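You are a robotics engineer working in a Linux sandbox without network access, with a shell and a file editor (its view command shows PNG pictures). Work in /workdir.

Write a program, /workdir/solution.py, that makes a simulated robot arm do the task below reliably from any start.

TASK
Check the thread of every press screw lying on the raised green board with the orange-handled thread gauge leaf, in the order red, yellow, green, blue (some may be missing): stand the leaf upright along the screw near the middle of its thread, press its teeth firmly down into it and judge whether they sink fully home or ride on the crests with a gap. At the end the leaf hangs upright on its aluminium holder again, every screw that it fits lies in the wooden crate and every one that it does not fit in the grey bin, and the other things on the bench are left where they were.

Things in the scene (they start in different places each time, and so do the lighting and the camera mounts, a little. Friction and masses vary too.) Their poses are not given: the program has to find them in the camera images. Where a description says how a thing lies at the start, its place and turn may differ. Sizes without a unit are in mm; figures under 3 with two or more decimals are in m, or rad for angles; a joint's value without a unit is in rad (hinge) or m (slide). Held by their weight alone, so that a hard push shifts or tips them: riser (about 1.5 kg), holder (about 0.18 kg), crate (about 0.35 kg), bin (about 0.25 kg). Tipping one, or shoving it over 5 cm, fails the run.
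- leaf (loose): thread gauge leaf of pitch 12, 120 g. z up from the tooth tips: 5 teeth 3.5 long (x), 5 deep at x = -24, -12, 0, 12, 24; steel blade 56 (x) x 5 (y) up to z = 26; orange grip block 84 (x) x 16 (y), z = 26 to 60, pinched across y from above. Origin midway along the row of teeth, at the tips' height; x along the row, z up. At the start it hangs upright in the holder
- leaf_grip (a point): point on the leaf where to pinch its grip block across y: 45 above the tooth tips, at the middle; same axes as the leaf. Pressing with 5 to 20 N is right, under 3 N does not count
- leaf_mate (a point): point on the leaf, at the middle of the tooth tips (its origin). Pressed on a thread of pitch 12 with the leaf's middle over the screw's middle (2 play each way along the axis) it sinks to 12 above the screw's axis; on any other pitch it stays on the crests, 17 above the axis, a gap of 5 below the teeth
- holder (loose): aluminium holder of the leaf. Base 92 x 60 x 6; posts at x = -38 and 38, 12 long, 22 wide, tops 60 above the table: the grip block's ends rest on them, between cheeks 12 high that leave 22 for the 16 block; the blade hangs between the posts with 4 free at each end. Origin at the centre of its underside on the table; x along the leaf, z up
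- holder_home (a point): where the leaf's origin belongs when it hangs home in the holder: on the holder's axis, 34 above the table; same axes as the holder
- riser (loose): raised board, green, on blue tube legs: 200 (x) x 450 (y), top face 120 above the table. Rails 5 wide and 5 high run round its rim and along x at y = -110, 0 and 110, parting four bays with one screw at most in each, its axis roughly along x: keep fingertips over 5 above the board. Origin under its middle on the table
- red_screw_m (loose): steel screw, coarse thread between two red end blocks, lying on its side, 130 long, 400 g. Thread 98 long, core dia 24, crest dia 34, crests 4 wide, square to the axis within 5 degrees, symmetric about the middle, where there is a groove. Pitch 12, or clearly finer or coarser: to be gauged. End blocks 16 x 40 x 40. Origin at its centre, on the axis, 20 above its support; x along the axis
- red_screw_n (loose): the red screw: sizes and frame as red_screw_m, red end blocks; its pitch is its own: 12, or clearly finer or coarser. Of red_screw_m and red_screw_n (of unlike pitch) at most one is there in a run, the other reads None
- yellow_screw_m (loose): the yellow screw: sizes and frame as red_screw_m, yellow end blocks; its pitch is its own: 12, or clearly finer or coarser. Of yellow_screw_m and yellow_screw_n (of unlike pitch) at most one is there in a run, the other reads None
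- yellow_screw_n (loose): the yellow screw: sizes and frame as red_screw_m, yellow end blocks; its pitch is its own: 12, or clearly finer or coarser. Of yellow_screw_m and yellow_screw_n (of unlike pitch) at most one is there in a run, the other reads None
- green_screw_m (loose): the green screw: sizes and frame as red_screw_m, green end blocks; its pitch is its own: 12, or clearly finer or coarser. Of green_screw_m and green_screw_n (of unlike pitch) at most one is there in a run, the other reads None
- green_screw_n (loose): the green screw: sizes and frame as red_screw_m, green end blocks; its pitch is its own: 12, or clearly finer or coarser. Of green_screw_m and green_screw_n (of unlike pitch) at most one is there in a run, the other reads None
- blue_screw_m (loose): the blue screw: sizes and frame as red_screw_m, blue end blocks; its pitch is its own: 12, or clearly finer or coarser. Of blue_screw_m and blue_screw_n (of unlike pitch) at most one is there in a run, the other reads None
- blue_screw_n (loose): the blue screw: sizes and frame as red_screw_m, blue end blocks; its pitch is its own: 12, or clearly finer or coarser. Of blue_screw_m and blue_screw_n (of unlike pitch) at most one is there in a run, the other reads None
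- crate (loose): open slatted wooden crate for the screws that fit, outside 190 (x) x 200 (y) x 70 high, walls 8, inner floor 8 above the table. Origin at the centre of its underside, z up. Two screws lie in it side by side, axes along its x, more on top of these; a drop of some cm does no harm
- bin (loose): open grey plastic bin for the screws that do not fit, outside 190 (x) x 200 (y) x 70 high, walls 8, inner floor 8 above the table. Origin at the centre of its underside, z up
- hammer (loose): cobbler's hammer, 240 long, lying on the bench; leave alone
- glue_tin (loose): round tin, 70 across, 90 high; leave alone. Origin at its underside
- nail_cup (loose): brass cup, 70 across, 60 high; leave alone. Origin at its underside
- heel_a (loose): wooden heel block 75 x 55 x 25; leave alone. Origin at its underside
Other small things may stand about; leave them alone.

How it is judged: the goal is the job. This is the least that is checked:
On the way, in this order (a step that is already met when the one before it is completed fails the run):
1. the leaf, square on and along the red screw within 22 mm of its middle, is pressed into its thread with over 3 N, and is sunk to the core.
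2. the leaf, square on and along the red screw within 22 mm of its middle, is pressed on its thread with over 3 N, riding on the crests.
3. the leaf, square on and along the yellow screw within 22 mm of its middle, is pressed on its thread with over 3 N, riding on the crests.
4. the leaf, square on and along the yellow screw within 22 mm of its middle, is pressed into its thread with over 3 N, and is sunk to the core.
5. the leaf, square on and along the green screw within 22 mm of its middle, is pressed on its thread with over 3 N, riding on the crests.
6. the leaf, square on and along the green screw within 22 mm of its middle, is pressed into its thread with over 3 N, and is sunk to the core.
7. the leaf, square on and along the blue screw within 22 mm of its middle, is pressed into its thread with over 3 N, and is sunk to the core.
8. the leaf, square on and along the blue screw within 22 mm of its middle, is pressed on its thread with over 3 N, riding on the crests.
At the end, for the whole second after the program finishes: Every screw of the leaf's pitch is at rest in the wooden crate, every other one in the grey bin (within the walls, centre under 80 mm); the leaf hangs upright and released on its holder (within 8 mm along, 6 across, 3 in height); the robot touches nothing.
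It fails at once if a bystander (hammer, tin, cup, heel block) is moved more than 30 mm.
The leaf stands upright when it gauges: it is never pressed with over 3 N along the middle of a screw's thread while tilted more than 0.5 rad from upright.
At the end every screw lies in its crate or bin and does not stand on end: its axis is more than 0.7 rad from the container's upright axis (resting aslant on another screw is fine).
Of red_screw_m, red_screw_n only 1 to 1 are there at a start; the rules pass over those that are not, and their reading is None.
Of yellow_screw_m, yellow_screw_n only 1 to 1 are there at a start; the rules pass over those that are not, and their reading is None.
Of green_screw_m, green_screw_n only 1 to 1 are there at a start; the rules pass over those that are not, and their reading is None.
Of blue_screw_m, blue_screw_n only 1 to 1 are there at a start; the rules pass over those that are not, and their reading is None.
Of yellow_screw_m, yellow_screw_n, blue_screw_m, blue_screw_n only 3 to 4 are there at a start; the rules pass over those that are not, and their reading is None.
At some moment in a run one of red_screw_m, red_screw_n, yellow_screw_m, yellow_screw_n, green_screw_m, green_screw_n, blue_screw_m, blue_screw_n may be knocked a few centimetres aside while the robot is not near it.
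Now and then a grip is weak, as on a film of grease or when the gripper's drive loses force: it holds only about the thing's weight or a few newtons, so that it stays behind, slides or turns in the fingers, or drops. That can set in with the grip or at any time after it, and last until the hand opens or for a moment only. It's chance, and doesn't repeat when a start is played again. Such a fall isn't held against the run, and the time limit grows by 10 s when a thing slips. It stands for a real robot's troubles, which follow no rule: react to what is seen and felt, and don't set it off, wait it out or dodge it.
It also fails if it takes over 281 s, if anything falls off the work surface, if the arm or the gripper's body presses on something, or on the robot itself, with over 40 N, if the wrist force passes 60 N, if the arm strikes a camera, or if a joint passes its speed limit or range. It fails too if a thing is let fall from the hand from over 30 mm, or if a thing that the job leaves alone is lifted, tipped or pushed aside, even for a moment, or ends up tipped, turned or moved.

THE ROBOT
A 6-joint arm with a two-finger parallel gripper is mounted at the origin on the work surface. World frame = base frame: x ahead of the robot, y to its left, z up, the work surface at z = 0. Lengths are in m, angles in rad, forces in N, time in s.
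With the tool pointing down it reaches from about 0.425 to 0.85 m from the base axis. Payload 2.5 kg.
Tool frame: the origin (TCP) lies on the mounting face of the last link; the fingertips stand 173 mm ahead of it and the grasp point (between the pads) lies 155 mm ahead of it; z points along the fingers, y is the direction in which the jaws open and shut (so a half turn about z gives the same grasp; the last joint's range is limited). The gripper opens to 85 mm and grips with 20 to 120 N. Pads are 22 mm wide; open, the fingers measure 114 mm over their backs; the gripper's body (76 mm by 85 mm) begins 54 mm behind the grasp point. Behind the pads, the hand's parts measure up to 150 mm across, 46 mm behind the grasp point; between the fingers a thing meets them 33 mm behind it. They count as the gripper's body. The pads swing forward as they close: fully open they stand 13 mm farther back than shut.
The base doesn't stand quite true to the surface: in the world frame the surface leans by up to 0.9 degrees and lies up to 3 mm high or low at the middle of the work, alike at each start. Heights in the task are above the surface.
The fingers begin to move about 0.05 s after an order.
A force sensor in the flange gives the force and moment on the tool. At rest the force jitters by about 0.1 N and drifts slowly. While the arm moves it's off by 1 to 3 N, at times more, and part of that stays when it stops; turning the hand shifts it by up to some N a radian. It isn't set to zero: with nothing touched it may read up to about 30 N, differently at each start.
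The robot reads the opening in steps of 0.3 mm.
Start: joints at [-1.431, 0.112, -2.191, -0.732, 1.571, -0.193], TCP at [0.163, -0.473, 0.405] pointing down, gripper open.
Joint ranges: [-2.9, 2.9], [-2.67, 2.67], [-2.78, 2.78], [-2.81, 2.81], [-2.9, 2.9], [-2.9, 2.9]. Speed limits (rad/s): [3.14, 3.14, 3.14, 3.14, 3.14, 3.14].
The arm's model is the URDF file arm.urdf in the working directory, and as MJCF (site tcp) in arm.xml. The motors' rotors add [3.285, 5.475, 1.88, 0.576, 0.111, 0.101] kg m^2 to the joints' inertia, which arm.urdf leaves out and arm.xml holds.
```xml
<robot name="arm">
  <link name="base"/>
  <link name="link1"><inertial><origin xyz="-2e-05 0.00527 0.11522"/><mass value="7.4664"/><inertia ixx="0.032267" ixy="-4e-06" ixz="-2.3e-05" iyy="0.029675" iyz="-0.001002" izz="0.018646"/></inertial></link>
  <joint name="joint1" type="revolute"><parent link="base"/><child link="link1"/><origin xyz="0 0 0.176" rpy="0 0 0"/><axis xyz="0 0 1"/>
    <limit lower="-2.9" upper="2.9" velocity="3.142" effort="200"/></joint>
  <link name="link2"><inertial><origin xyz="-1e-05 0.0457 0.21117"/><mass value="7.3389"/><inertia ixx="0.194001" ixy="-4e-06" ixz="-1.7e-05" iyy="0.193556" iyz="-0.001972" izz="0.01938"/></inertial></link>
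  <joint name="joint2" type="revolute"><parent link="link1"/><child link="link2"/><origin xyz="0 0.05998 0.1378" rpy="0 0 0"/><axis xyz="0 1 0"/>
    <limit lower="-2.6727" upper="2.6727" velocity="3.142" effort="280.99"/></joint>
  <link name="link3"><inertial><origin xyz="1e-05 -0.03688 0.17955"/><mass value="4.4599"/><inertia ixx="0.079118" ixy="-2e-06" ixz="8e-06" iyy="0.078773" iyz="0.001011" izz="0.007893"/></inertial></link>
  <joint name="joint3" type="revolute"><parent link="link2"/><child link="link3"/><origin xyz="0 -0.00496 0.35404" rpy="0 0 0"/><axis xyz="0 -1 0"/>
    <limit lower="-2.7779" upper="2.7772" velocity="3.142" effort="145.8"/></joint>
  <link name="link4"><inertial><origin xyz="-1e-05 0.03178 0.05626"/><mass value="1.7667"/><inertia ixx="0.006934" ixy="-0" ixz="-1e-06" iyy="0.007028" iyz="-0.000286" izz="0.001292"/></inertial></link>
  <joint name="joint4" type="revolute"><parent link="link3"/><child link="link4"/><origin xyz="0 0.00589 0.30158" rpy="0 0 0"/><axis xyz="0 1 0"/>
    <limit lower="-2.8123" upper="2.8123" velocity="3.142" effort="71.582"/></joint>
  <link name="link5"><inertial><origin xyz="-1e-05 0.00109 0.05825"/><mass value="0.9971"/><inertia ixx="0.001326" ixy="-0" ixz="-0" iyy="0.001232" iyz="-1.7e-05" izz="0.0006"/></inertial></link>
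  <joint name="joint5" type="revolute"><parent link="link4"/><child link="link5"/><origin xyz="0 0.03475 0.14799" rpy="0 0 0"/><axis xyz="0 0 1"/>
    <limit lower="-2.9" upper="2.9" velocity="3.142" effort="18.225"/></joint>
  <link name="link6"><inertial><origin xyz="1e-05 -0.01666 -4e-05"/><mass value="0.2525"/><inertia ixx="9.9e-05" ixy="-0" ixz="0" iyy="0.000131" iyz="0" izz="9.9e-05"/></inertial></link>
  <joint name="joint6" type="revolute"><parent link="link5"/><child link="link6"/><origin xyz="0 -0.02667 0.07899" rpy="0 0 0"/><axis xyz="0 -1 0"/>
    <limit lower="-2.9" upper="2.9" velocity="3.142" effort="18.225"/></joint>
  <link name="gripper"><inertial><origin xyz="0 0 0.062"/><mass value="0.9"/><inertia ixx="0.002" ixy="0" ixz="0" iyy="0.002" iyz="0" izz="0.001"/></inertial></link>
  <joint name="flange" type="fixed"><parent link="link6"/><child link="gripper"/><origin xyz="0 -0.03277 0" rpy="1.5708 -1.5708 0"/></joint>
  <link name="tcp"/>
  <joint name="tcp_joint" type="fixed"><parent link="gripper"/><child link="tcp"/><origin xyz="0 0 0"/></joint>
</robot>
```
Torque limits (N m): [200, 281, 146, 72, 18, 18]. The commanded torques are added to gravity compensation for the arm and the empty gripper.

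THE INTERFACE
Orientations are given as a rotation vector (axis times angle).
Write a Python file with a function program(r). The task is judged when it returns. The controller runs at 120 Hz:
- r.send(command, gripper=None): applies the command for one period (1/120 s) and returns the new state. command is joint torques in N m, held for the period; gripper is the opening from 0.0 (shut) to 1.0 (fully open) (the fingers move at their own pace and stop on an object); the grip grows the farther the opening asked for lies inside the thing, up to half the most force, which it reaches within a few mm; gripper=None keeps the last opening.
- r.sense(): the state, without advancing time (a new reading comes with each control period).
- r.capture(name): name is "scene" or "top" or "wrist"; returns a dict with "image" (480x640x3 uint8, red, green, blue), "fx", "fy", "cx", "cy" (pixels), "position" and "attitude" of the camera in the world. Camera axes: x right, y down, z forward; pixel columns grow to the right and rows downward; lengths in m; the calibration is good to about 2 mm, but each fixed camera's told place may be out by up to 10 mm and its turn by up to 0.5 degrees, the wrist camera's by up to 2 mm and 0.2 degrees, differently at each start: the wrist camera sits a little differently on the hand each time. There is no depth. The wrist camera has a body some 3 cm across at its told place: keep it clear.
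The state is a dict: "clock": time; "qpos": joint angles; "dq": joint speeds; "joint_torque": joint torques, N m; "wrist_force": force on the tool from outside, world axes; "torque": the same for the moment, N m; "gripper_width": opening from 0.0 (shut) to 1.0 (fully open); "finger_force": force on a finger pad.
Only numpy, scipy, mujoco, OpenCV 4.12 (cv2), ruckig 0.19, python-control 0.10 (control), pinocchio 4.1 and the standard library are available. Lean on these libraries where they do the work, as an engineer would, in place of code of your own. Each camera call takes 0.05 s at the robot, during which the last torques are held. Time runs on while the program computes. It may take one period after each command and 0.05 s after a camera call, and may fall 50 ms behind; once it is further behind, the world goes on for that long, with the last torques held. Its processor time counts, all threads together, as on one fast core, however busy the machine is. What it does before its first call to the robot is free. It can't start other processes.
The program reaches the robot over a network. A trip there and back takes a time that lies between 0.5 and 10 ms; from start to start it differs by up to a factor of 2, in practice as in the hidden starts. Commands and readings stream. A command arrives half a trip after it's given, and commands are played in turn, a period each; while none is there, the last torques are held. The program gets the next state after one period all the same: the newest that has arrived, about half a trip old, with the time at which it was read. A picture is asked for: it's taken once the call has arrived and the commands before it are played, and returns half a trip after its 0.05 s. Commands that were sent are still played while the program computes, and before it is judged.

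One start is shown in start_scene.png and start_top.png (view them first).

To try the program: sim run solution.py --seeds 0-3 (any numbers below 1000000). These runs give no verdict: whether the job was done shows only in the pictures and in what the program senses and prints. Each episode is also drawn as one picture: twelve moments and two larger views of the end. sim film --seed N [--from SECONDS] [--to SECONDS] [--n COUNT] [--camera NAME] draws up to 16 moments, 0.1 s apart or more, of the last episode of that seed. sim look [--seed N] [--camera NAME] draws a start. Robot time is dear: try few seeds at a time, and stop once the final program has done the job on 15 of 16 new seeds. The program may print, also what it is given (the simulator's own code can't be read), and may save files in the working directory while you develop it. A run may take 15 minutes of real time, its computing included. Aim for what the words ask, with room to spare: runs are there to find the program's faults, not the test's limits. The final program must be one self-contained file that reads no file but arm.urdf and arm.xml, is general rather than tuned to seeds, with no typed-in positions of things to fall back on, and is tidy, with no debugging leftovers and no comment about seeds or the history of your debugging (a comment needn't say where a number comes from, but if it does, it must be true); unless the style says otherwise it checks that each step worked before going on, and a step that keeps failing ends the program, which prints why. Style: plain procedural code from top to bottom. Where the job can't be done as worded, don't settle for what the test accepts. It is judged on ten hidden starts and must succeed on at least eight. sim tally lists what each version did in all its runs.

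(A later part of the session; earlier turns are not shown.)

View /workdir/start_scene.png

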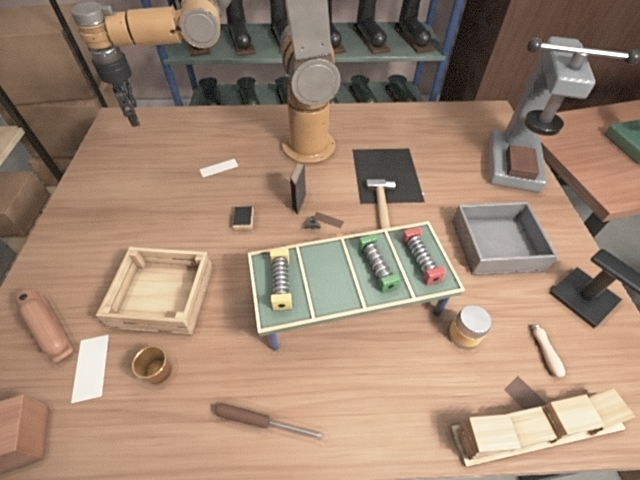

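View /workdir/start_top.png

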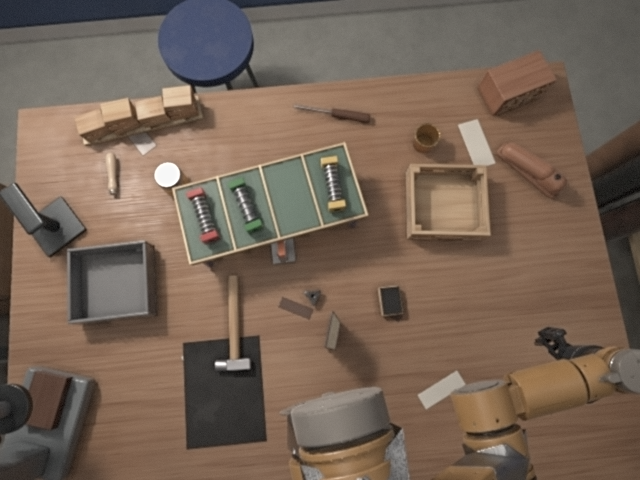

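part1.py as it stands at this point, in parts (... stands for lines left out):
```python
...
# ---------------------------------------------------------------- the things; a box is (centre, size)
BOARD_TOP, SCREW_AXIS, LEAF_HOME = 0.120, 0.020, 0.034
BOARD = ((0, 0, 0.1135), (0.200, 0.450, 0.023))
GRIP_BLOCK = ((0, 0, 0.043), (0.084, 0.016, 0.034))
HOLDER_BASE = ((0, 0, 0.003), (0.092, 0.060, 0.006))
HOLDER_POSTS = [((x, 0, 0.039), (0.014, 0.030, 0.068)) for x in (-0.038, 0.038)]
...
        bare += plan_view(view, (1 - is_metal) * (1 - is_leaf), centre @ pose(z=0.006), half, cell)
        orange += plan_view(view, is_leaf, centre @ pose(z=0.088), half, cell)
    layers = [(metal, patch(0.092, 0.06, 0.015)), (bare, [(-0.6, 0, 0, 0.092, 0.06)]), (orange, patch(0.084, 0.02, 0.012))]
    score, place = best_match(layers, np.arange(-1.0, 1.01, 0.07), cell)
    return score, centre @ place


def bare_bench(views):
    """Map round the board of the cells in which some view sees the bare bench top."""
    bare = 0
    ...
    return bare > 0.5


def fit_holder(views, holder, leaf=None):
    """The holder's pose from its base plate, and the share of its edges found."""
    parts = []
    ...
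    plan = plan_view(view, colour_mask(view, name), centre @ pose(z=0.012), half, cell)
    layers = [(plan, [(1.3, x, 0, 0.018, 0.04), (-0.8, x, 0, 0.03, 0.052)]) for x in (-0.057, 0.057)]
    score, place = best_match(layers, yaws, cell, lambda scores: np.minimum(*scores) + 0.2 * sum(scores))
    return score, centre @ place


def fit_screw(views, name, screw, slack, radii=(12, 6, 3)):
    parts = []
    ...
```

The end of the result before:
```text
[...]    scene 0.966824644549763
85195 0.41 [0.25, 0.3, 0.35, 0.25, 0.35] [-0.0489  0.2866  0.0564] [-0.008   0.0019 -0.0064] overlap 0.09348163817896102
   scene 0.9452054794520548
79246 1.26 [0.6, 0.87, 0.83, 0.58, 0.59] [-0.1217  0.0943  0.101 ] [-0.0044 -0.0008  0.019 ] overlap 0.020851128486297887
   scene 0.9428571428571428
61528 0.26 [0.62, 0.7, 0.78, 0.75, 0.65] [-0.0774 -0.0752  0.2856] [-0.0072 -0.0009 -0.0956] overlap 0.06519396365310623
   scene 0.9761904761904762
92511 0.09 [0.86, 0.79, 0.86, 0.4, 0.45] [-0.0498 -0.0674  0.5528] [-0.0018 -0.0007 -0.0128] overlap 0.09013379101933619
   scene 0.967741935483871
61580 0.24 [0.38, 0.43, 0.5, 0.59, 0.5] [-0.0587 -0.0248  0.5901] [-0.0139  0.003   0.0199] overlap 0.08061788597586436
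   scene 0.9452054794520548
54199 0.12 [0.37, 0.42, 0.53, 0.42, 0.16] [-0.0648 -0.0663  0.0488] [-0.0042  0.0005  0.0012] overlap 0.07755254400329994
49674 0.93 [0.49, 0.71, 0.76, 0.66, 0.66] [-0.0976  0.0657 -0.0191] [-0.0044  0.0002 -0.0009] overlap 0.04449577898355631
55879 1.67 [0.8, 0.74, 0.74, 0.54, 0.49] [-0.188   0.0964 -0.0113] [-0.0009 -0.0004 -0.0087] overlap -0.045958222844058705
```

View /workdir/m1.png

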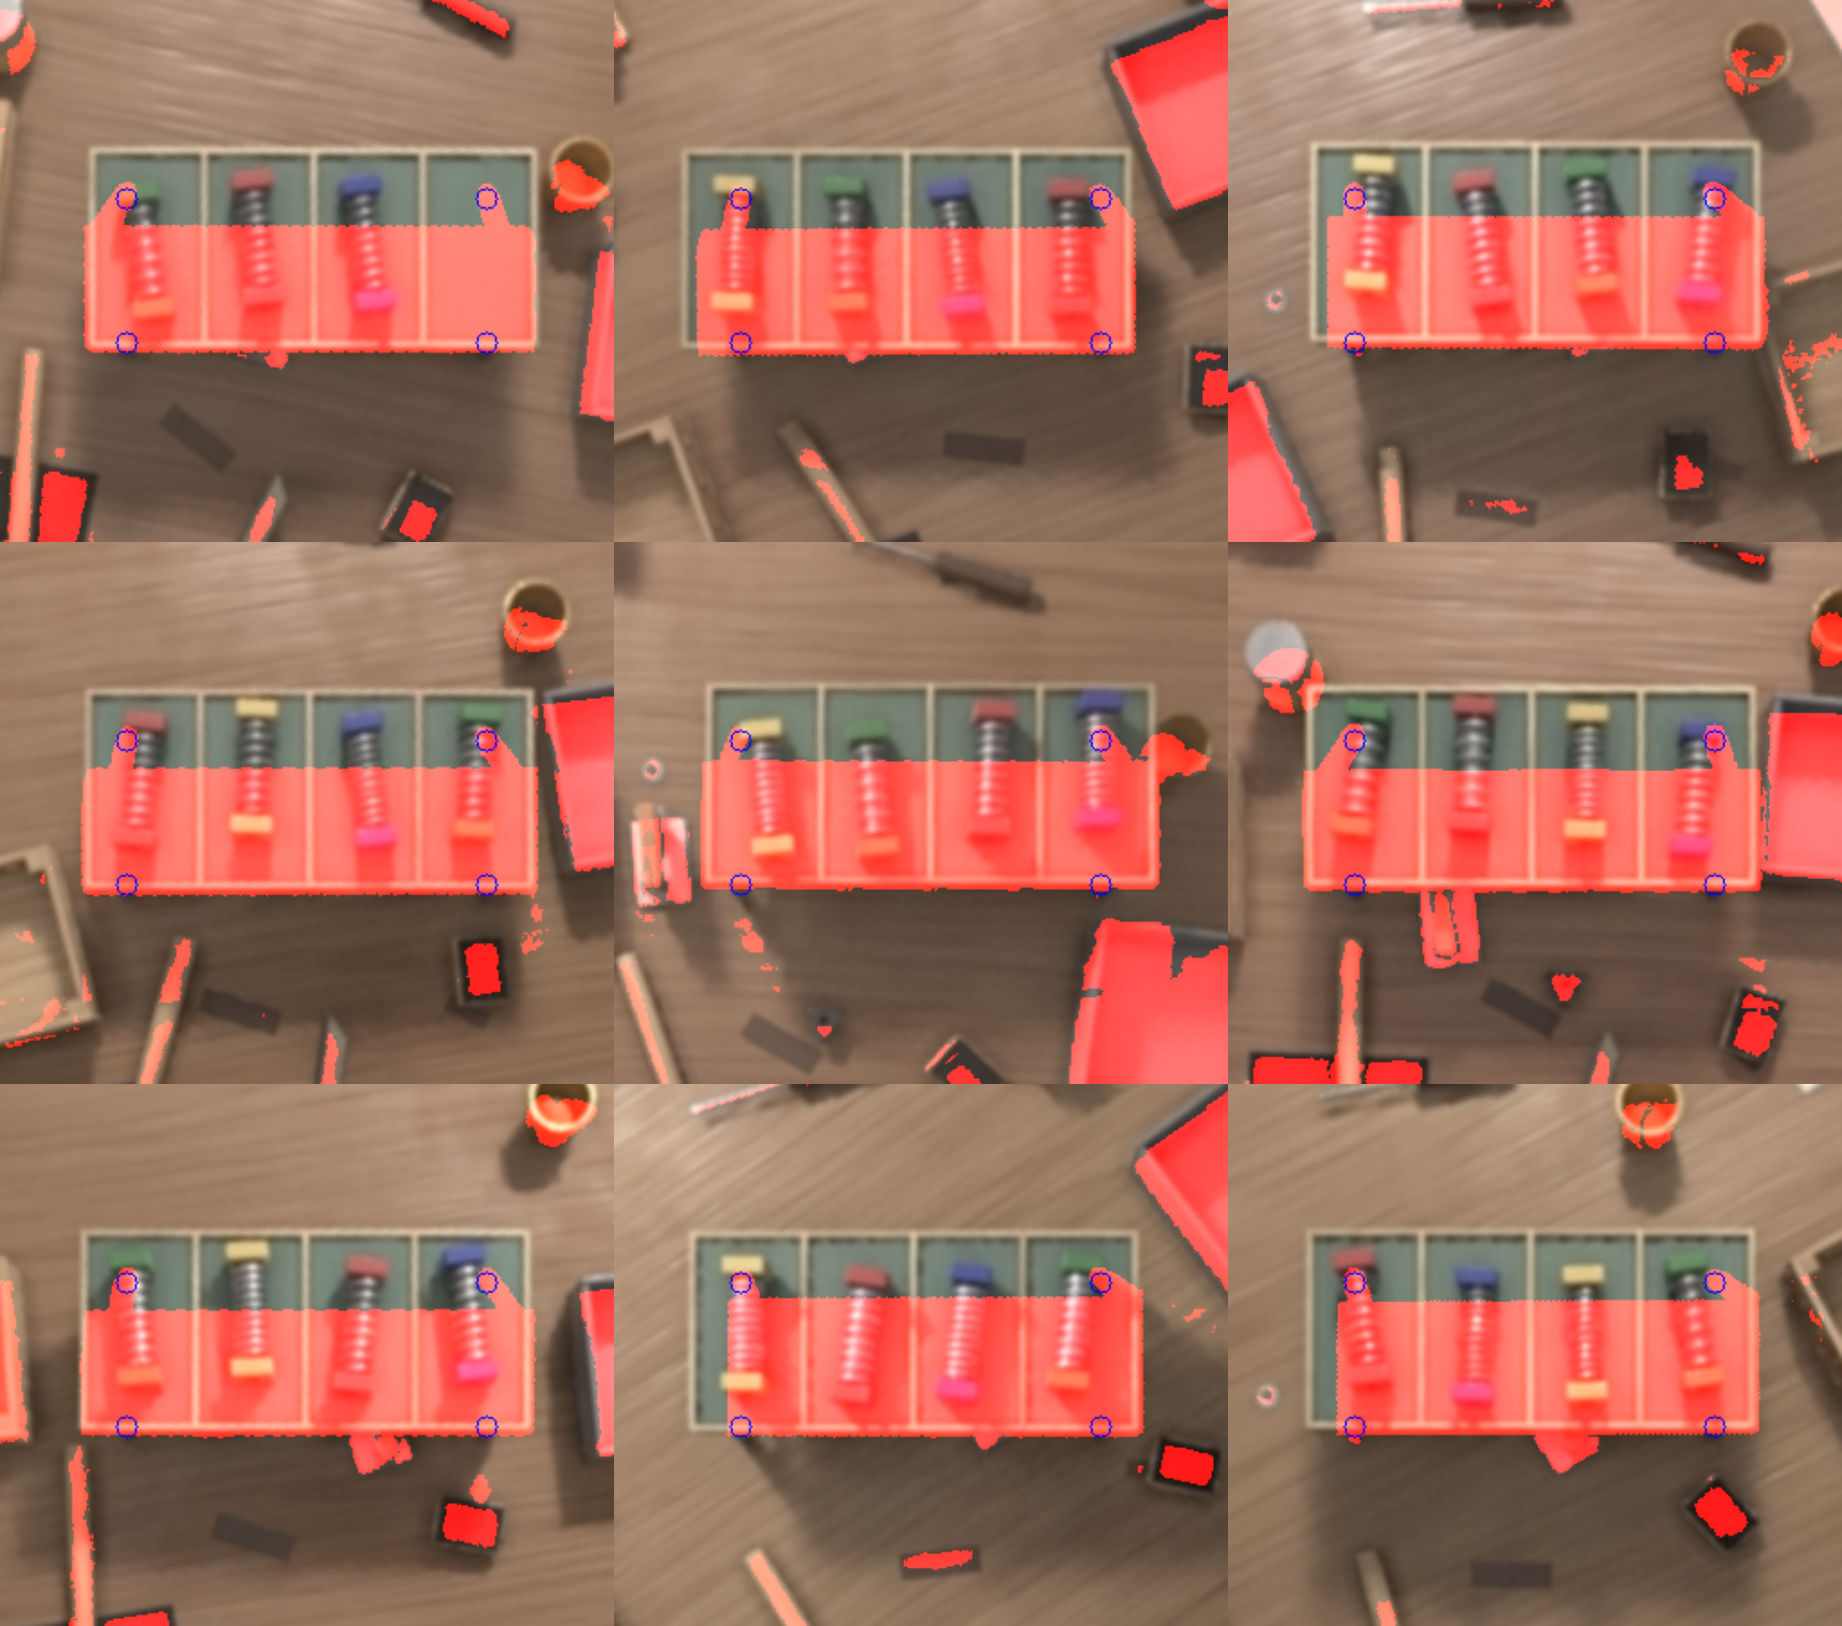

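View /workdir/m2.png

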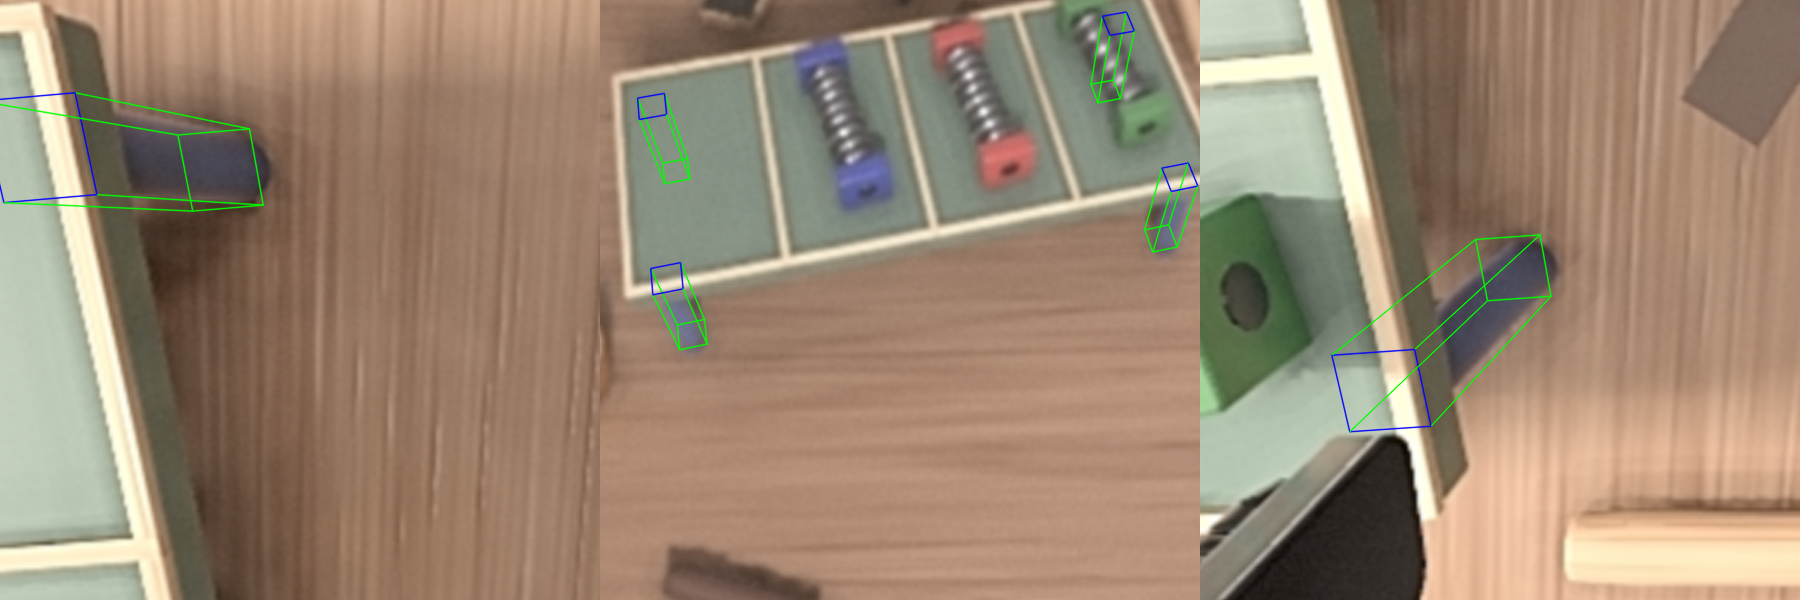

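```bash
cd /workdir; python3 - <<'E'
s=open('part1.py').read()
s=s.replace("    return score, centre @ place\n\n\ndef bare_bench","    return centre @ place\n\n\ndef clutter_map").replace("    score, place = best_match(layers, np.arange(-1.0, 1.01, 0.07), cell)","    place = best_match(layers, np.arange(-1.0, 1.01, 0.07), cell)[1]")
a=s.index('def clutter_map'); b=s.index('def fit_holder')
s=s[:a]+'''def clutter_map(views):
    """Map round the board of the cells that some view can see and none sees as bare bench top."""
    seen, bare = 0, 0
    for view in views:
        view = without(without(view, world["board"], BOARD, *LEGS), world["holder"], HOLDER_BASE)
        brightness, paleness = shade(view, BRIGHT), against_bench(view, PALE_WOOD)
        stands_out = brightness - cv2.medianBlur(np.uint8(brightness * 40), 51) / 40 > 0.18
        like_bench = (abs(against_bench(view, GREY)) < 0.16) & (abs(paleness) < 0.06) & ~(stands_out & (paleness > 0.015))
        seen = np.maximum(seen, plan_view(view, 1, world["board"], MAP_HALF, MAP_CELL))
        bare = np.maximum(bare, plan_view(view, like_bench, world["board"], MAP_HALF, MAP_CELL))
    return cv2.morphologyEx(np.uint8((seen > 0.99) & (bare < 0.01)), cv2.MORPH_OPEN, np.ones((3, 3), np.uint8))


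'''+s[b:]
s=s.replace("GRIP_BLOCK = (","LEGS = [((x, y, 0.051), (0.025, 0.025, 0.102)) for x in (-0.08, 0.08) for y in (-0.2, 0.2)]    # as seen in the pictures\nGRIP_BLOCK = (")
open('part1.py','w').write(s)

s=open('part2.py').read()
a=s.index('    top_error = board @'); b=s.index('def spot_on_board')
s=s[:a]+'''    world["top_error"] = board @ inv(board_in_top)
    top["told"] = world["top_error"] @ top["told"]
    scene["told"] = board @ inv(fit_pose(board, rail_parts([scene]), planar(0.02, 0.05), (8, 4, 3))[0]) @ scene["told"]
    for name in ("crate", "bin"):
        world[name] = level(world["top_error"] @ world[name], 0)

    for name in COLOURS:
        score, screw = max((spot_on_board(view, name) for view in views + [top]), key=lambda found: found[0])
        if score > 0.5:
            world["screws"][name] = screw
    print("screws on the board:", ", ".join(world["screws"]))

    rough = spot_holder(front_views + [top])
    starts = [rough @ pose(x) for x in (-0.008, 0, 0.008, 0.016, 0.024)]
    holder, share = max((fit_holder(front_views, T, T @ pose(z=LEAF_HOME)) for T in starts), key=lambda found: found[1])
    holder = holder if share > 0.4 else rough
    print('holder', share, to_vector(inv(board) @ holder), to_vector(world["mount_error"]), to_vector(world["bench"]))
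    world.update(holder=holder, holder_home=holder, leaf=holder @ pose(z=LEAF_HOME))
    if share <= 0.4 and not measure_holder_and_leaf():
        raise RuntimeError("the holder isn't to be seen: it must be far under the board, out of the hand's reach")
    world["clutter"] = clutter_map([top, scene])


'''+s[b:]
s=s.replace('pose(0.012, 0, 0.345))','pose(0.005, 0, 0.345))')
a=s.index('def plan_room'); b=s.index('def pinch_leaf')
s=s[:a]+'''def leaf_place(holder, board):
    """Where the leaf is to hang for lifting: in the middle of the holder, or set back if the board is close."""
    centred = holder @ pose(z=LEAF_HOME)
    return centred @ pose(np.clip(leaf_clearance(centred, board) - LEAF_ROOM, -0.0025, 0))


def lifts_out(leaf, board, room):
    return leaf_clearance(leaf, board) >= room and choose_grip(LIFT_GRIPS, [leaf], board) is not None


def clutter_in_way(boxes, start, goal):
    """Area of other things on or close to the ground that boxes sweep from one pose to another."""
    def ground(box, *places):
        points = np.vstack([apply(inv(world["board_home"]) @ T, box_points(box)) for T in places])
        cells = ((points[:, 1::-1] + MAP_HALF[::-1]) / MAP_CELL).round().astype(np.int32)
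        return cv2.dilate(cv2.fillConvexPoly(np.zeros_like(taken), cv2.convexHull(cells), 1), np.ones((7, 7), np.uint8))

    taken = world["clutter"]
    return sum(int((taken & ground(box, start, goal) & ~ground(box, start)).sum()) for box in boxes) * MAP_CELL ** 2


def plan_room():
    """Places for riser and holder, near their own and clear of other things, at which the leaf lifts out."""
    board_home, holder_home = world["board_home"], world["holder_home"]
    pushed = norm(shift_between(board_home, world["board"]))
    boards = [(pushed, world["board"])] + [(push, board_home @ pose(push * np.cos(veer), push * np.sin(veer)))
                                           for push in RISER_SHIFTS if push > pushed + 0.003 for veer in (0, 0.3, -0.3)]
    plans = []
    for (push, board), veer in itertools.product(boards, (0, 0.3, -0.3, 0.6, -0.6)):
        last_resort = push > RISER_SHIFTS[-2] + 0.002
        way = shift_between(board_home, board_home @ pose(-np.cos(veer), np.sin(veer)))
        for pull in np.linspace(0, RISER_SHIFTS[-1 if last_resort else -2], 20):
            holder = shifted(holder_home, pull * way)
            if lifts_out(holder @ pose(z=LEAF_HOME), board, LEAF_ROOM) or (
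                    last_resort and pull == RISER_SHIFTS[-1] and lifts_out(leaf_place(holder, board), board, LEAST_ROOM)):
                break
        else:
            continue
        if choose_grip(SLIDE_GRIPS, [world["leaf"], leaf_place(holder, board)], board) is not None:
            clutter = clutter_in_way(LEGS, board_home, board) + clutter_in_way([HOLDER_BASE], holder_home, holder)
            print('  option', round(push, 3), round(pull, 4), veer, clutter)
            if clutter == 0:
                return board, holder
            plans.append((clutter, board, holder))
    if not plans or min(plan[0] for plan in plans) > 2e-4:
        raise RuntimeError(f"the leaf hangs {-1000 * leaf_clearance(world['leaf'], world['board']):.0f} mm under the board: "
                           "it can't be freed without shoving the riser or the holder too far or into other things")
    return min(plans, key=lambda plan: plan[0])[1:]


def make_room():
    """If the board overhangs the leaf, draw the holder out and, if that isn't enough, ease the riser back."""
    holder_moved = False
    for _ in range(TRIES):
        if leaf_clearance(world["leaf"], world["board"]) > -0.055:
            if not measure_holder_and_leaf():
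                raise RuntimeError("the leaf isn't hanging in its holder")
            if not holder_moved:
                world["holder_home"] = world["holder"]
        if lifts_out(world["leaf"], world["board"], LEAST_ROOM):
            return
        board, holder = plan_room()
        if board is not world["board"]:
            print(f"the board overhangs the leaf: easing the riser back {1000 * norm(shift_between(world['board_home'], board)):.0f} mm")
            push_riser(board)
        else:
            print(f"the board overhangs the leaf: drawing the holder out {1000 * norm(shift_between(world['holder_home'], holder)):.0f} mm")
            slide_holder(holder, leaf_place(holder, board))
            holder_moved = True
    raise RuntimeError("the leaf doesn't come free of the board")


def push_riser(goal):
    """Slide the riser to the goal's place with the open fingertips against one of its long edges."""
    board = world["board"]
    shift = (inv(board) @ goal)[:2, 3]
    side = -np.sign(shift[0])
    across = np.clip(shift[1] / shift[0], -0.35, 0.35)
    contact = board @ pose(side * (0.1 + 0.011), side * 0.1 * across, 0.118)
    start = contact @ pose(side * 0.012)
    set_jaws(0.06)
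    go_above(start)
    move_clear(start, 0.12)
    zero = hold(0.2)
    through = move_line(contact, 0.02, 25.0, zero) and move_line(contact @ pose(shift[0], shift[0] * across), 0.025, 25.0, zero)
    print('  push', through, arm["force"] - zero)
    pushed = (inv(contact) @ hand())[:2, 3]
    move_line(hand() @ pose(side * 0.012), 0.05, 40.0, zero)
    world["board"] = board @ pose(*pushed)
    measure_board()
    print('  board moved', to_vector(inv(world["board_home"]) @ world["board"]))
    for name, screw in world["screws"].items():
        if height_of(screw) > BOARD_TOP:
            world["screws"][name] = world["board"] @ inv(board) @ screw
    if not through:
        raise RuntimeError("the riser is too hard to push")


def put_riser_back():
    for _ in range(TRIES):
        if abs((inv(world["board"]) @ world["board_home"])[0, 3]) < 0.002:
            return
        push_riser(world["board_home"])
    raise RuntimeError("the riser doesn't go back to its place")


'''+s[b:]
a=s.index('def slide_holder'); b=s.index('# ================================================================ the leaf')
s=s[:a]+'''def slide_holder(goal, leaf_goal):
    """Slide the holder along the bench to the goal's place, with the leaf as a handle."""
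    shift = (inv(world["holder"]) @ goal)[:2, 3]
    goal = world["holder"] @ pose(*shift)
    leaf_goal = goal @ pose(*(inv(goal) @ leaf_goal)[:3, 3])
    play = np.clip(shift / 0.001, -1, 1) * (0.004, 0.003)
    pulling = goal @ pose(*play, LEAF_HOME + 0.0005)
    grip = choose_grip(SLIDE_GRIPS, [world["leaf"], pulling], world["board"])
    if grip is None:
        raise RuntimeError("the board leaves no room to take hold of the leaf")
    print('  grip', to_vector(grip))
    if pinch_leaf(grip):
        move_line(raised(world["leaf"], 0.0005) @ grip, 0.01)
        zero = hold(0.1)
        if not move_line(pulling @ grip, 0.025, 10.0, zero):
            raise RuntimeError("the holder is held back by something")
        print('  slide', arm["force"] - zero)
        move_line(raised(leaf_goal, 0.0005) @ grip, 0.02)
        world.update(holder=goal, leaf=leaf_goal)
    set_jaws(0.03)
    rise(0.2)


def put_holder_back():
    for _ in range(TRIES):
        print('  holder off', shift_between(world["holder"], world["holder_home"]))
        if norm(shift_between(world["holder"], world["holder_home"])) < 0.0035:
            return
        slide_holder(world["holder_home"], world["holder_home"] @ pose(z=LEAF_HOME))
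        if not measure_holder_and_leaf():
            raise RuntimeError("the leaf isn't hanging in its holder")
    raise RuntimeError("the holder doesn't go back to its place")


'''+s[b:]
s=s.replace('''    view = look_from(world["holder"] @ pose(0.005, 0, 0.345))
    leaf, leaf_share = fit_hanging_leaf([view], world["leaf"])
    holder, holder_share = fit_holder([view], world["holder"], leaf)
''','''    view = look_from(world["holder"] @ pose(0.005, 0, 0.345))
    leaf, leaf_share = fit_hanging_leaf([view], world["leaf"])
    holder, holder_share = fit_holder([view], world["holder"], leaf)
    if min(leaf_share, holder_share) < 0.6:
        rough = spot_holder([view])
        second = fit_hanging_leaf([view], rough @ pose(z=LEAF_HOME)), fit_holder([view], rough, rough @ pose(z=LEAF_HOME))
        if second[0][1] + second[1][1] > leaf_share + holder_share:
            (leaf, leaf_share), (holder, holder_share) = second
''')
a=s.index('def leaf_slip'); b=s.index('def reseat_leaf')
s=s[:a]+'''def leaf_has_slipped(view):
    """Whether a wrist picture shows the leaf moved in the fingers; if so its pose in the hand is updated."""
    def picture_shift(seen):
        corners = box_points(GRIP_BLOCK)[4:]
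        here, there = (project(view, apply(view["hand"] @ T, corners)) for T in (world["held"], seen))
        return norm(here - there, axis=1)[[0, 2]].max() + abs(here - there)[3, 0] / 2

    seen, share = fit_held_leaf(view, world["held"])
    print('  held', round(share, 2), 1000 * to_vector(inv(world["held"]) @ seen), round(picture_shift(seen), 1), opening(), arm["state"]["finger_force"])
    if share > 0.45 and picture_shift(seen) < SLIP_PIXELS:
        return False
    starts = [pose(0, 0, z, pitch=pitch) @ world["held_home"] for z in (-0.018, -0.006, 0.008) for pitch in (-0.6, -0.3, 0, 0.3, 0.6)]
    seen = max([(seen, share)] + [fit_held_leaf(view, T) for T in starts], key=lambda found: found[1])[0]
    print('  slipped?', 1000 * to_vector(inv(world["held"]) @ seen), round(picture_shift(seen), 1))
    if picture_shift(seen) < SLIP_PIXELS:
        return False
    world["held"] = seen
    return True


def teeth_shift(a, b):
    ends = [(-0.024, 0, 0), (0.024, 0, 0)]
    return norm(apply(a, ends) - apply(b, ends), axis=1).max()


def holds_leaf():
    return opening() > 0.012


def let_go(width):
    arm["load"] = 0
    world["held"] = None
    set_jaws(width)


def lift_leaf(grip):
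    """Pinch the upright leaf at world["leaf"] and lift it clear; False, with the hand open, if it doesn't come."""
    leaf = world["leaf"]
    if pinch_leaf(grip) and grip_is_firm():
        world["held"] = world["held_home"] = inv(grip)
        arm["load"] = LEAF_MASS
        move_clear(raised(leaf, 0.006) @ grip, 0.04)
        if grip_is_firm():
            move_clear(raised(leaf, 0.04) @ grip, 0.08)
            rise()
            if holds_leaf():
                return True
        else:
            move_line(leaf @ grip, 0.02, 5.0)
    print("the grip on the leaf has failed; taking hold again")
    let_go(0.03)
    return False


def take_leaf():
    """Lift the leaf out of its holder, where it has just been measured."""
    for _ in range(TRIES):
        grip = choose_grip(LIFT_GRIPS, [world["leaf"]], world["board"])
        if grip is not None and leaf_clearance(world["leaf"], world["board"]) > 0.001 and lift_leaf(grip):
            return
        if not measure_holder_and_leaf():
            return recover_leaf()
        if not lifts_out(world["leaf"], world["board"], 0.001):
            slide_holder(world["holder"], leaf_place(world["holder"], world["board"]))
            measure_holder_and_leaf()
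    raise RuntimeError("the fingers keep losing the leaf")


'''+s[b:]
s=s.replace('''    leaf_slip(take_picture("wrist"))


def recover''','''

def recover''')
s=s.replace('''        if leaf_slip(view) == np.inf:
            recover_leaf()
            continue
        holder, share''','''        if not holds_leaf():
            recover_leaf()
            continue
        leaf_has_slipped(view)
        holder, share''')
s=s.replace('home, grip = holder @ pose(z=LEAF_HOME), inv(world["held"])','home, grip = leaf_place(holder, world["board"]), inv(world["held"])')
s=s.replace('''        move_clear(raised(home, 0.045) @ grip, 0.12)
        if leaf_slip(take_picture("wrist")) > 0:
            continue
        if move_line(raised(home, 0.003) @ grip, 0.03, 5.0, hold(0.1)):''','''        move_clear(raised(home, 0.095) @ grip, 0.15)
        if move_line(raised(home, 0.003) @ grip, 0.04, 5.0, hold(0.1)):''')
s=s.replace('''        if leaf_slip(view) == np.inf:
            recover_leaf()
        elif not grip_is_firm() or teeth_shift(world["held"], world["held_home"]) > 0.007:''','''        if not holds_leaf():
            recover_leaf()
        elif leaf_has_slipped(view) or not grip_is_firm() or world["held"] is not world["held_home"]:''')
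s=s.replace("undisturbed = leaf_slip(view) == 0 and","undisturbed = holds_leaf() and not leaf_has_slipped(view) and")
s=s.replace("MOST_SHIFT, LEAF_ROOM, TRIES, SLIP_NOISE, PRESS_FORCE = 0.045, 0.003, 6, 0.002, 8.0","RISER_SHIFTS = (0.015, 0.025, 0.035, 0.042, 0.047)\nLEAF_ROOM, LEAST_ROOM, TRIES, SLIP_PIXELS, PRESS_FORCE = 0.005, 0.002, 6, 5.0, 8.0")
a=s.index('    riser_shift, holder_shift = plan_room()'); b=s.index('    for container, wanted')
s=s[:a]+'''    make_room()
    take_leaf()
    fits = {name: gauge(name) for name in world["screws"]}
    hang_leaf()
    put_holder_back()
'''+s[b:]
s=s.replace('''    push_riser(world["board_home"])
    hold(0.3)''','''    put_riser_back()
    hold(0.3)''')
open('part2.py','w').write(s)
E
cat part1.py part2.py harness.py > dev.py; for s in 4 11 10; do sim run dev.py --seeds $s > o$s.txt & done; wait; cat o4.txt o11.txt o10.txt
```

```text
seed 4: ran (140.25 s, 1.47 s of it while the program computed)
  peaks (forces smoothed over 0.04 s; joint_speed as a share of its limit): {'wrist_N': 10.87, 'joint_speed': 0.58}
  printed:
       8.9 screws on the board: red, green, blue
       8.9 holder 0.8260869565217391 [-0.0974  0.0658  0.     -0.     -0.     -0.0217] [ 0.0007  0.0001 -0.0003  0.0003 -0.0006  0.0009] [ 0.0001 -0.      0.0042  0.0041  0.013  -0.    ]
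      11.2   holder/leaf 0.7692307692307693 0.9259259259259259 [-0.0009  0.0002  0.      0.     -0.      0.0025] [ 0.0001  0.      0.034   0.     -0.     -0.0005]
      11.2   option 0.015 0.0354 0 0.0
      11.2 the board overhangs the leaf: easing the riser back 15 mm
      16.0   push True [-7.2926  0.7495  3.8521]
      18.6   board moved [ 0.015  -0.0001  0.      0.      0.      0.0019]
      20.1   holder/leaf 0.7704918032786885 0.8356164383561644 [-0.0001 -0.     -0.      0.     -0.     -0.002 ] [ 0.0002  0.      0.034  -0.     -0.     -0.0022]
      20.1   option 0.015 0.0354 0 0.0
      20.1 the board overhangs the leaf: drawing the holder out 35 mm
      20.1   grip [-0.03   0.     0.061  0.     0.     0.   ]
      24.1   pinch 0.01433056206088993 62.80865550041199
      26.4   slide [-0.3409  0.1817 -5.4862]
      29.2   holder/leaf 0.7628865979381443 0.7948717948717948 [ 0.0001 -0.0022  0.     -0.     -0.      0.0022] [-0.0005  0.0022  0.034   0.     -0.      0.0007]
      33.3   pinch 0.01526516393442623 60.432472229003906
      36.7   screw red 1.06 0.73 [-0.8334 -0.8464  0.     -0.     -0.      5.1829]
      36.7   held 0.71 [  1.0079  -0.      -1.1267   0.     -21.8461   0.    ] 1.5 0.01526516393442623 60.07473707199097
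      40.4   press 0 True [ 1.431  -0.565  17.1636 -1.784  -4.7624 -0.4762] [-0.8317  0.486   9.3128]
      42.7   press 0.006 True [ 7.4664 -0.5411 17.0407 -1.9708 -4.8127  1.8642] [-0.9069  0.0079  8.9686]
      44.9   press -0.0015 True [-0.1257 -0.5139 17.207  -1.7299 -4.5886  0.1816] [-0.1422  0.1342  8.4317]
      47.1   press 0.0015 True [ 2.9632 -0.1243 17.1205 -0.5104 -4.873   1.43  ] [-1.2382  0.3497  9.0627]
      48.7   screw red 1.06 0.63 [ 0.0225 -0.2237  0.      0.     -0.      3.0764]
      48.7   held 0.71 [  1.4375   0.      -1.3721  -0.     -34.2877  -0.    ] 1.5 0.01526516393442623 60.12409687042236
      48.7 red: the teeth go -0.1 mm below the crests: it does not fit
      49.7   screw green 0.92 0.79 [  1.3209   0.2927   0.      -0.       0.     -39.0444]
      49.7   held 0.67 [  1.3184   0.      -1.0045  -0.     -27.6341   0.    ] 1.6 0.01526516393442623 60.060657262802124
      54.0   press 0 True [ 1.4829 -0.0768 12.1778  0.1965 -4.9376  0.2194] [-0.8553  0.0031  8.8253]
      56.3   press 0.006 True [ 7.5128 -0.0084 17.065   0.1589 -5.0129  0.0564] [-1.0588  0.2473  8.8229]
      57.9   screw green 1.05 0.83 [ 0.0185 -0.0089  0.      0.     -0.      1.3761]
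      57.9   held 0.79 [  1.2854  -0.      -1.3559   0.     -28.9286  -0.    ] 1.7 0.01526516393442623 60.126450061798096
      57.9 green: the teeth go 4.9 mm below the crests: it fits
      59.0   screw blue 0.95 0.6 [ -0.4692   0.3889   0.      -0.       0.     -65.4478]
      59.0   held 0.76 [  1.9901   0.      -1.6317  -0.     -50.4363   0.    ] 1.6 0.01526516393442623 59.99433696269989
      63.3   press 0 True [ 1.5034 -0.0323 12.0272  0.0788 -4.9998  0.5224] [-1.1715 -0.2373  9.0327]
      65.5   press 0.006 True [ 7.4648  0.0651 16.9348  0.0736 -4.9607 -1.1159] [-0.8383 -0.0798  9.0431]
      67.1   screw blue 1.05 0.77 [ 0.1505 -0.0491  0.      0.      0.      0.1113]
      67.1   held 0.82 [  1.9066   0.      -1.7392  -0.     -50.3192   0.    ] 1.4 0.01526516393442623 59.988781213760376
      67.1 blue: the teeth go 4.9 mm below the crests: it fits
      68.7   held 0.74 [  0.9491   0.      -1.1334   0.     -37.6238   0.    ] 0.5 0.01526516393442623 59.98552680015564
      68.7   empty holder 0.8227848101265823 [ 0.0002 -0.0001  0.      0.     -0.      0.0017]
      73.8   hung [ 0.0006 -0.0002  0.0001 -0.0008 -0.002   0.0001]
      76.0   holder/leaf 0.8125 0.811965811965812 [ 0.     0.     0.     0.    -0.     0.001] [ 0.0005 -0.      0.034   0.      0.     -0.0048]
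      76.0   holder off [ 0.0352 -0.0004]
      76.0   grip [-0.03   0.     0.061  0.     0.     0.   ]
      79.9   pinch 0.01433056206088993 62.56908416748047
      82.1   slide [-0.8269  0.234  -3.4123]
      84.9   holder/leaf 0.8032786885245902 0.7534246575342466 [-0.0003  0.0017  0.      0.     -0.      0.0098] [ 0.0006 -0.0013  0.034   0.      0.     -0.0103]
      84.9   holder off [ 0.0002 -0.0017]
      87.0   container crate 1.436091 [ 0.002 -0.006  0.     0.     0.     0.   ]
      87.0   rooms [0.01 0.01 0.01 0.01 0.01 0.01 0.01 0.01 0.01]
      88.6   screw green 1.08 0.93 [-0.0037  0.0578  0.      0.     -0.     -0.9099]
      91.6   grip 0.03115339578454333 60.135632157325745
      92.3   in hand 0.9964199 0.030841861826697892 59.74613517522812
      94.8   in hand 1.0 0.030841861826697892 59.76726025342941
      98.5   placed [ 0.0003 -0.0004  0.0017 -0.0012 -0.0012  0.0003]
     100.7   screw green 1.05 0.86 [-0.6624  0.3259  0.0012  1.1935  1.2272 -0.3412]
     103.1   screw blue 1.07 0.51 [-1.6236  0.0893  0.      0.     -0.     -0.3679]
     106.0   grip 0.030841861826697892 60.2139213681221
     106.7   in hand 0.96794766 0.030841861826697892 59.69030052423477
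     109.2   in hand 0.9591837 0.030841861826697892 59.71432864665985
     112.6   placed [ 0.0004 -0.0007  0.0018 -0.0026 -0.0013  0.0001]
     114.8   screw blue 1.07 0.68 [ 1.3025  0.265  -0.001   2.588   1.326  -1.9354]
     117.5   container bin 1.5028282 [0.004 0.    0.    0.    0.    0.02 ]
     117.5   rooms [0.01 0.01 0.01 0.01 0.01 0.01 0.01 0.01 0.01]
     119.0   screw red 1.07 0.88 [ 0.2403  0.4003  0.     -0.      0.     -5.1808]
     121.9   grip 0.030841861826697892 60.051715672016144
     122.6   in hand 0.97959185 0.030841861826697892 59.713974595069885
     125.0   in hand 0.938936 0.030841861826697892 59.75043475627899
     128.4   placed [ 0.0007  0.0004  0.0004  0.0014 -0.0023 -0.0002]
     130.6   screw red 1.02 0.88 [-0.6392  0.0426  0.0014 -1.3906  2.327  -1.1722]
     135.9   push True [ 2.835  -0.4915 -2.3002]
     138.6   board moved [ 0.0005 -0.0003  0.      0.     -0.      0.0038]
     138.9 tag 49674
seed 4 drawn, picture: /workdir/pics/film_21_4.png
1 run
seed 11: ran (178.38 s, 2.06 s of it while the program computed)
  peaks (forces smoothed over 0.04 s; joint_speed as a share of its limit): {'wrist_N': 12.39, 'joint_speed': 0.58}
  printed:
       9.1 screws on the board: red, yellow, green, blue
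       9.1 holder 0.6304347826086957 [-0.0648 -0.0666 -0.      0.      0.      0.0459] [-0.0001 -0.0014  0.0002  0.0011 -0.0017  0.0002] [ 0.     -0.      0.0036  0.0006  0.0119 -0.    ]
       9.1   option 0.042 0.042 0 0.0
       9.1 the board overhangs the leaf: easing the riser back 42 mm
      16.5   push True [-7.1751  0.0901  2.272 ]
      19.1   board moved [ 0.042  -0.0004 -0.      0.     -0.     -0.0001]
      20.6   holder/leaf 0.9038461538461539 0.835820895522388 [-0.0008  0.0012  0.     -0.     -0.      0.0309] [-0.0001 -0.      0.034   0.      0.     -0.0038]
      20.6   option 0.042 0.042 0 0.0
      20.6 the board overhangs the leaf: drawing the holder out 42 mm
      20.6   grip [-0.03   0.     0.061  0.     0.     0.   ]
      24.6   pinch 0.01433056206088993 63.08699369430542
      27.1   slide [ 1.6787 -0.1969  2.3815]
      29.9   holder/leaf 0.7525773195876289 0.8888888888888888 [ 0.0006  0.0024 -0.      0.      0.     -0.0017] [-0.001  -0.0023  0.034   0.      0.      0.005 ]
      34.0   pinch 0.01526516393442623 60.62516927719116
      37.4   screw red 1.05 0.82 [-0.6408 -0.9525  0.     -0.      0.     -7.1931]
      37.4   held 0.71 [ 0.5466  0.      0.566  -0.     -5.6352  0.    ] 1.1 0.01526516393442623 60.00173270702362
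      41.1   press 0 True [ 1.3504  0.1045 17.208   0.3996 -4.5712 -0.265 ] [-1.3831  0.2808  8.6485]
      43.3   press 0.006 True [ 7.3693  0.0958 17.1001  0.3927 -4.5765  1.6509] [-0.4233  0.2032  8.6726]
      45.6   press -0.0015 True [-0.2039  0.3661 17.2551  1.4023 -4.3864  0.0419] [-0.5315  0.0741  8.6424]
      47.8   press 0.0015 True [ 2.7817  0.4633 17.1705  1.6429 -4.3018 -0.1931] [-0.8225 -0.0379  8.6244]
      49.3   screw red 1.05 0.83 [ 0.1415  0.0433  0.     -0.      0.      0.4245]
      49.3   held 0.75 [ 0.557   0.      0.6157  0.     -5.8973  0.    ] 1.1 0.01526516393442623 60.19784331321716
      49.3 red: the teeth go -0.1 mm below the crests: it does not fit
      50.3   screw yellow 0.96 0.89 [ 1.9504 -0.144   0.     -0.     -0.      7.3096]
      50.3   held 0.68 [ 0.4841 -0.      0.7483  0.     -3.6744 -0.    ] 1.1 0.01526516393442623 60.12592792510986
      54.0   press 0 True [ 1.3385 -0.3109 17.077  -1.0354 -4.5682 -0.3357] [-0.8402 -0.0775  9.2174]
      56.3   press 0.006 True [ 7.3509 -0.2897 17.0648 -1.193  -4.5318  1.1528] [-1.0289  0.0344  8.9927]
      58.6   press -0.0015 True [-0.1625 -0.3302 17.0652 -1.1198 -4.5768 -0.6869] [-1.1182  0.6412  8.8059]
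      60.8   press 0.0015 True [ 2.9287 -0.0363 17.0224 -0.1452 -4.8084  0.0878] [-1.032   0.0037  9.3186]
      62.4   screw yellow 1.01 0.97 [-0.0501  0.0221  0.      0.     -0.      0.4852]
      62.4   held 0.71 [ 0.567  -0.      0.6923 -0.     -6.2451 -0.    ] 1.1 0.01526516393442623 60.19230008125305
      62.4 yellow: the teeth go 0.0 mm below the crests: it does not fit
      63.4   screw green 0.16 0.85 [-70.4079  14.584    0.      -0.       0.     -60.1914]
      65.5   search green [np.float32(0.8070563), np.float32(0.0)] [ 0.6617 -0.1039  0.1356  0.0008  0.0119  0.0441]
      68.0   screw green 1.03 0.82 [ 5.9272 -0.7982  0.      0.      0.      4.2342]
      68.0   held 0.8 [ 0.4922  0.      0.8762 -0.     -3.039   0.    ] 1.2 0.01526516393442623 59.966692328453064
      72.4   press 0 True [ 1.2675 -0.4354 11.9954 -1.4587 -4.326  -0.6291] [-0.9129  0.3397  8.871 ]
      74.7   press 0.006 True [ 7.2996 -0.3938 16.9077 -1.5068 -4.3372  0.0443] [-0.6338  0.1301  9.063 ]
      76.2   screw green 1.04 0.78 [ 0.156  -0.0811  0.     -0.     -0.     -0.0462]
      76.2   held 0.77 [ 0.6058  0.      0.6469 -0.     -7.4222 -0.    ] 1.2 0.01526516393442623 60.1650595664978
      76.2 green: the teeth go 4.9 mm below the crests: it fits
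      77.7   screw blue 1.03 0.89 [-0.7307  0.0022  0.     -0.     -0.     18.9411]
      77.7   held 0.75 [ 0.4725  0.      0.5582 -0.     -3.7789  0.    ] 1.0 0.01526516393442623 60.157248973846436
      81.9   press 0 True [ 1.3231  0.3575 12.6123  1.524  -4.4327 -0.1612] [-1.4138 -0.2568  8.7445]
      84.1   press 0.006 True [ 7.3215  0.422  17.5305  1.5586 -4.4699  0.955 ] [-1.0822 -0.0595  8.9975]
      85.6   screw blue 1.06 0.78 [-0.0449 -0.0116  0.      0.      0.      0.3433]
      85.6   held 0.77 [ 0.6151  0.      0.4395 -0.     -8.9642  0.    ] 1.0 0.01526516393442623 60.20540714263916
      85.6 blue: the teeth go 4.9 mm below the crests: it fits
      87.3   held 0.69 [  0.3149  -0.       0.6395   0.     -10.3019  -0.    ] 1.1 0.01526516393442623 60.187318325042725
      87.3   empty holder 0.8227848101265823 [ 0.      0.     -0.      0.      0.     -0.0018]
      92.4   hung [ 0.0002 -0.0001  0.0003 -0.0007 -0.0013  0.0006]
      94.6   holder/leaf 0.7938144329896907 0.7777777777777778 [-0.0001  0.     -0.      0.     -0.      0.0037] [ 0.0003 -0.0001  0.034  -0.      0.     -0.0023]
      94.6   holder off [ 0.0417 -0.0031]
      94.6   grip [-0.03   0.     0.061  0.     0.     0.   ]
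      98.4   pinch 0.01433056206088993 63.15075874328613
     100.9   slide [-1.7905  0.1574 -1.8506]
     103.8   holder/leaf 0.8679245283018868 0.835820895522388 [-0.0006 -0.0018  0.     -0.      0.      0.0013] [ 0.0002  0.0018  0.034   0.      0.     -0.    ]
     103.8   holder off [0.0005 0.0019]
     105.9   container crate 1.2510375 [0.    0.002 0.    0.    0.    0.02 ]
     105.9   rooms [0.01 0.01 0.01 0.01 0.01 0.01 0.01 0.01 0.01]
     107.6   screw green 1.06 0.85 [-0.0245 -0.0157 -0.      0.      0.      0.8667]
     110.6   grip 0.030841861826697892 60.031476616859436
     111.3   in hand 1.0 0.030841861826697892 59.807040989398956
     113.8   in hand 1.0 0.030841861826697892 59.834763407707214
     117.2   placed [ 0.0006  0.0006  0.002   0.0022 -0.0018 -0.0002]
     119.2   screw green 1.07 0.71 [-0.8082 -0.2513  0.002  -2.1708  1.8048 -0.95  ]
     121.0   screw blue 1.07 0.84 [ 0.0935  0.1975  0.      0.     -0.     -4.1048]
     123.8   grip 0.03115339578454333 60.054813623428345
     124.6   in hand 1.0 0.030841861826697892 59.6867698431015
     126.7   in hand 1.0 0.030841861826697892 59.71180021762848
     130.1   placed [ 0.0005  0.0005  0.0015  0.002  -0.0015 -0.0003]
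     132.1   screw blue 1.07 0.85 [-0.6264 -0.2033  0.0014 -2.0228  1.5007 -0.1145]
     134.7   container bin 1.5846816 [ 0.002 -0.002  0.     0.     0.     0.02 ]
     134.7   rooms [0.01 0.01 0.01 0.01 0.01 0.01 0.01 0.01 0.01]
     136.2   screw red 1.08 0.79 [-0.1344  0.1347  0.      0.      0.     -3.4339]
     139.1   grip 0.030841861826697892 60.01411020755768
     139.8   in hand 0.7346939 0.03239953161592506 10.858517624437809
     140.7 the grip on the red screw is poor; taking hold again
     142.7   screw red 1.07 0.74 [ 0.0096 -0.0006  0.     -0.     -0.      3.3442]
     145.6   grip 0.030841861826697892 60.00524640083313
     146.3   in hand 0.99643743 0.030841861826697892 59.62343752384186
     148.6   in hand 0.97959185 0.030841861826697892 59.65425252914429
     152.1   placed [ 0.0006 -0.0003  0.0001 -0.0012 -0.0021  0.0002]
     154.3   screw red 1.06 0.82 [-0.4497  0.2267  0.0012  1.1738  2.0874 -0.8528]
     156.2   screw yellow 1.06 0.86 [ 0.0626  0.138   0.      0.      0.     -2.6959]
     159.1   grip 0.03115339578454333 60.8246510848403
     159.8   in hand 0.9946383 0.03115339578454333 60.416958555579185
     161.9   in hand 0.98084277 0.03115339578454333 60.44421326369047
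     165.4   placed [ 0.0006 -0.0004  0.0004 -0.0014 -0.0021  0.0004]
     167.6   screw yellow 1.02 0.63 [-0.5428  0.1821  0.0014  1.4461  2.136   0.2224]
     174.1   push True [ 3.6405 -0.3137  0.0873]
     176.7   board moved [ 0.0004  0.0002 -0.     -0.     -0.     -0.0004]
     177.1 tag 54199
seed 11 drawn, picture: /workdir/pics/film_20_11.png
1 run
seed 10: ran (11.75 s, 1.96 s of it while the program computed)
  peaks (forces smoothed over 0.04 s; joint_speed as a share of its limit): {'wrist_N': 1.83, 'joint_speed': 0.58}
  printed:
       8.8 screws on the board: red, green, blue
       8.8 holder 0.7435897435897436 [-0.0544  0.0427  0.      0.     -0.     -0.2193] [ 0.0016 -0.0012  0.      0.0004  0.0009  0.0008] [ 0.      0.      0.0036  0.0028  0.0118 -0.    ]
    Traceback (most recent call last):
      File "/workdir/dev.py", line 1220, in program
        _program(_R(r))
        ~~~~~~~~^^^^^^^
      File "/workdir/dev.py", line 1184, in program
        make_room()
        ~~~~~~~~~^^
      File "/workdir/dev.py", line 759, in make_room
        board, holder = plan_room()
                        ~~~~~~~~~^^
      File "/workdir/dev.py", line 743, in plan_room
        raise RuntimeError(f"the leaf hangs {-1000 * leaf_clearance(world['leaf'], world['board']):.0f} mm under the board: "
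    RuntimeError: the leaf hangs 88 mm under the board: it can't be freed without shoving the riser or the holder too far or into other things
    
       8.8 tag 86571
seed 10 drawn, picture: /workdir/pics/film_22_10.png
1 run
```

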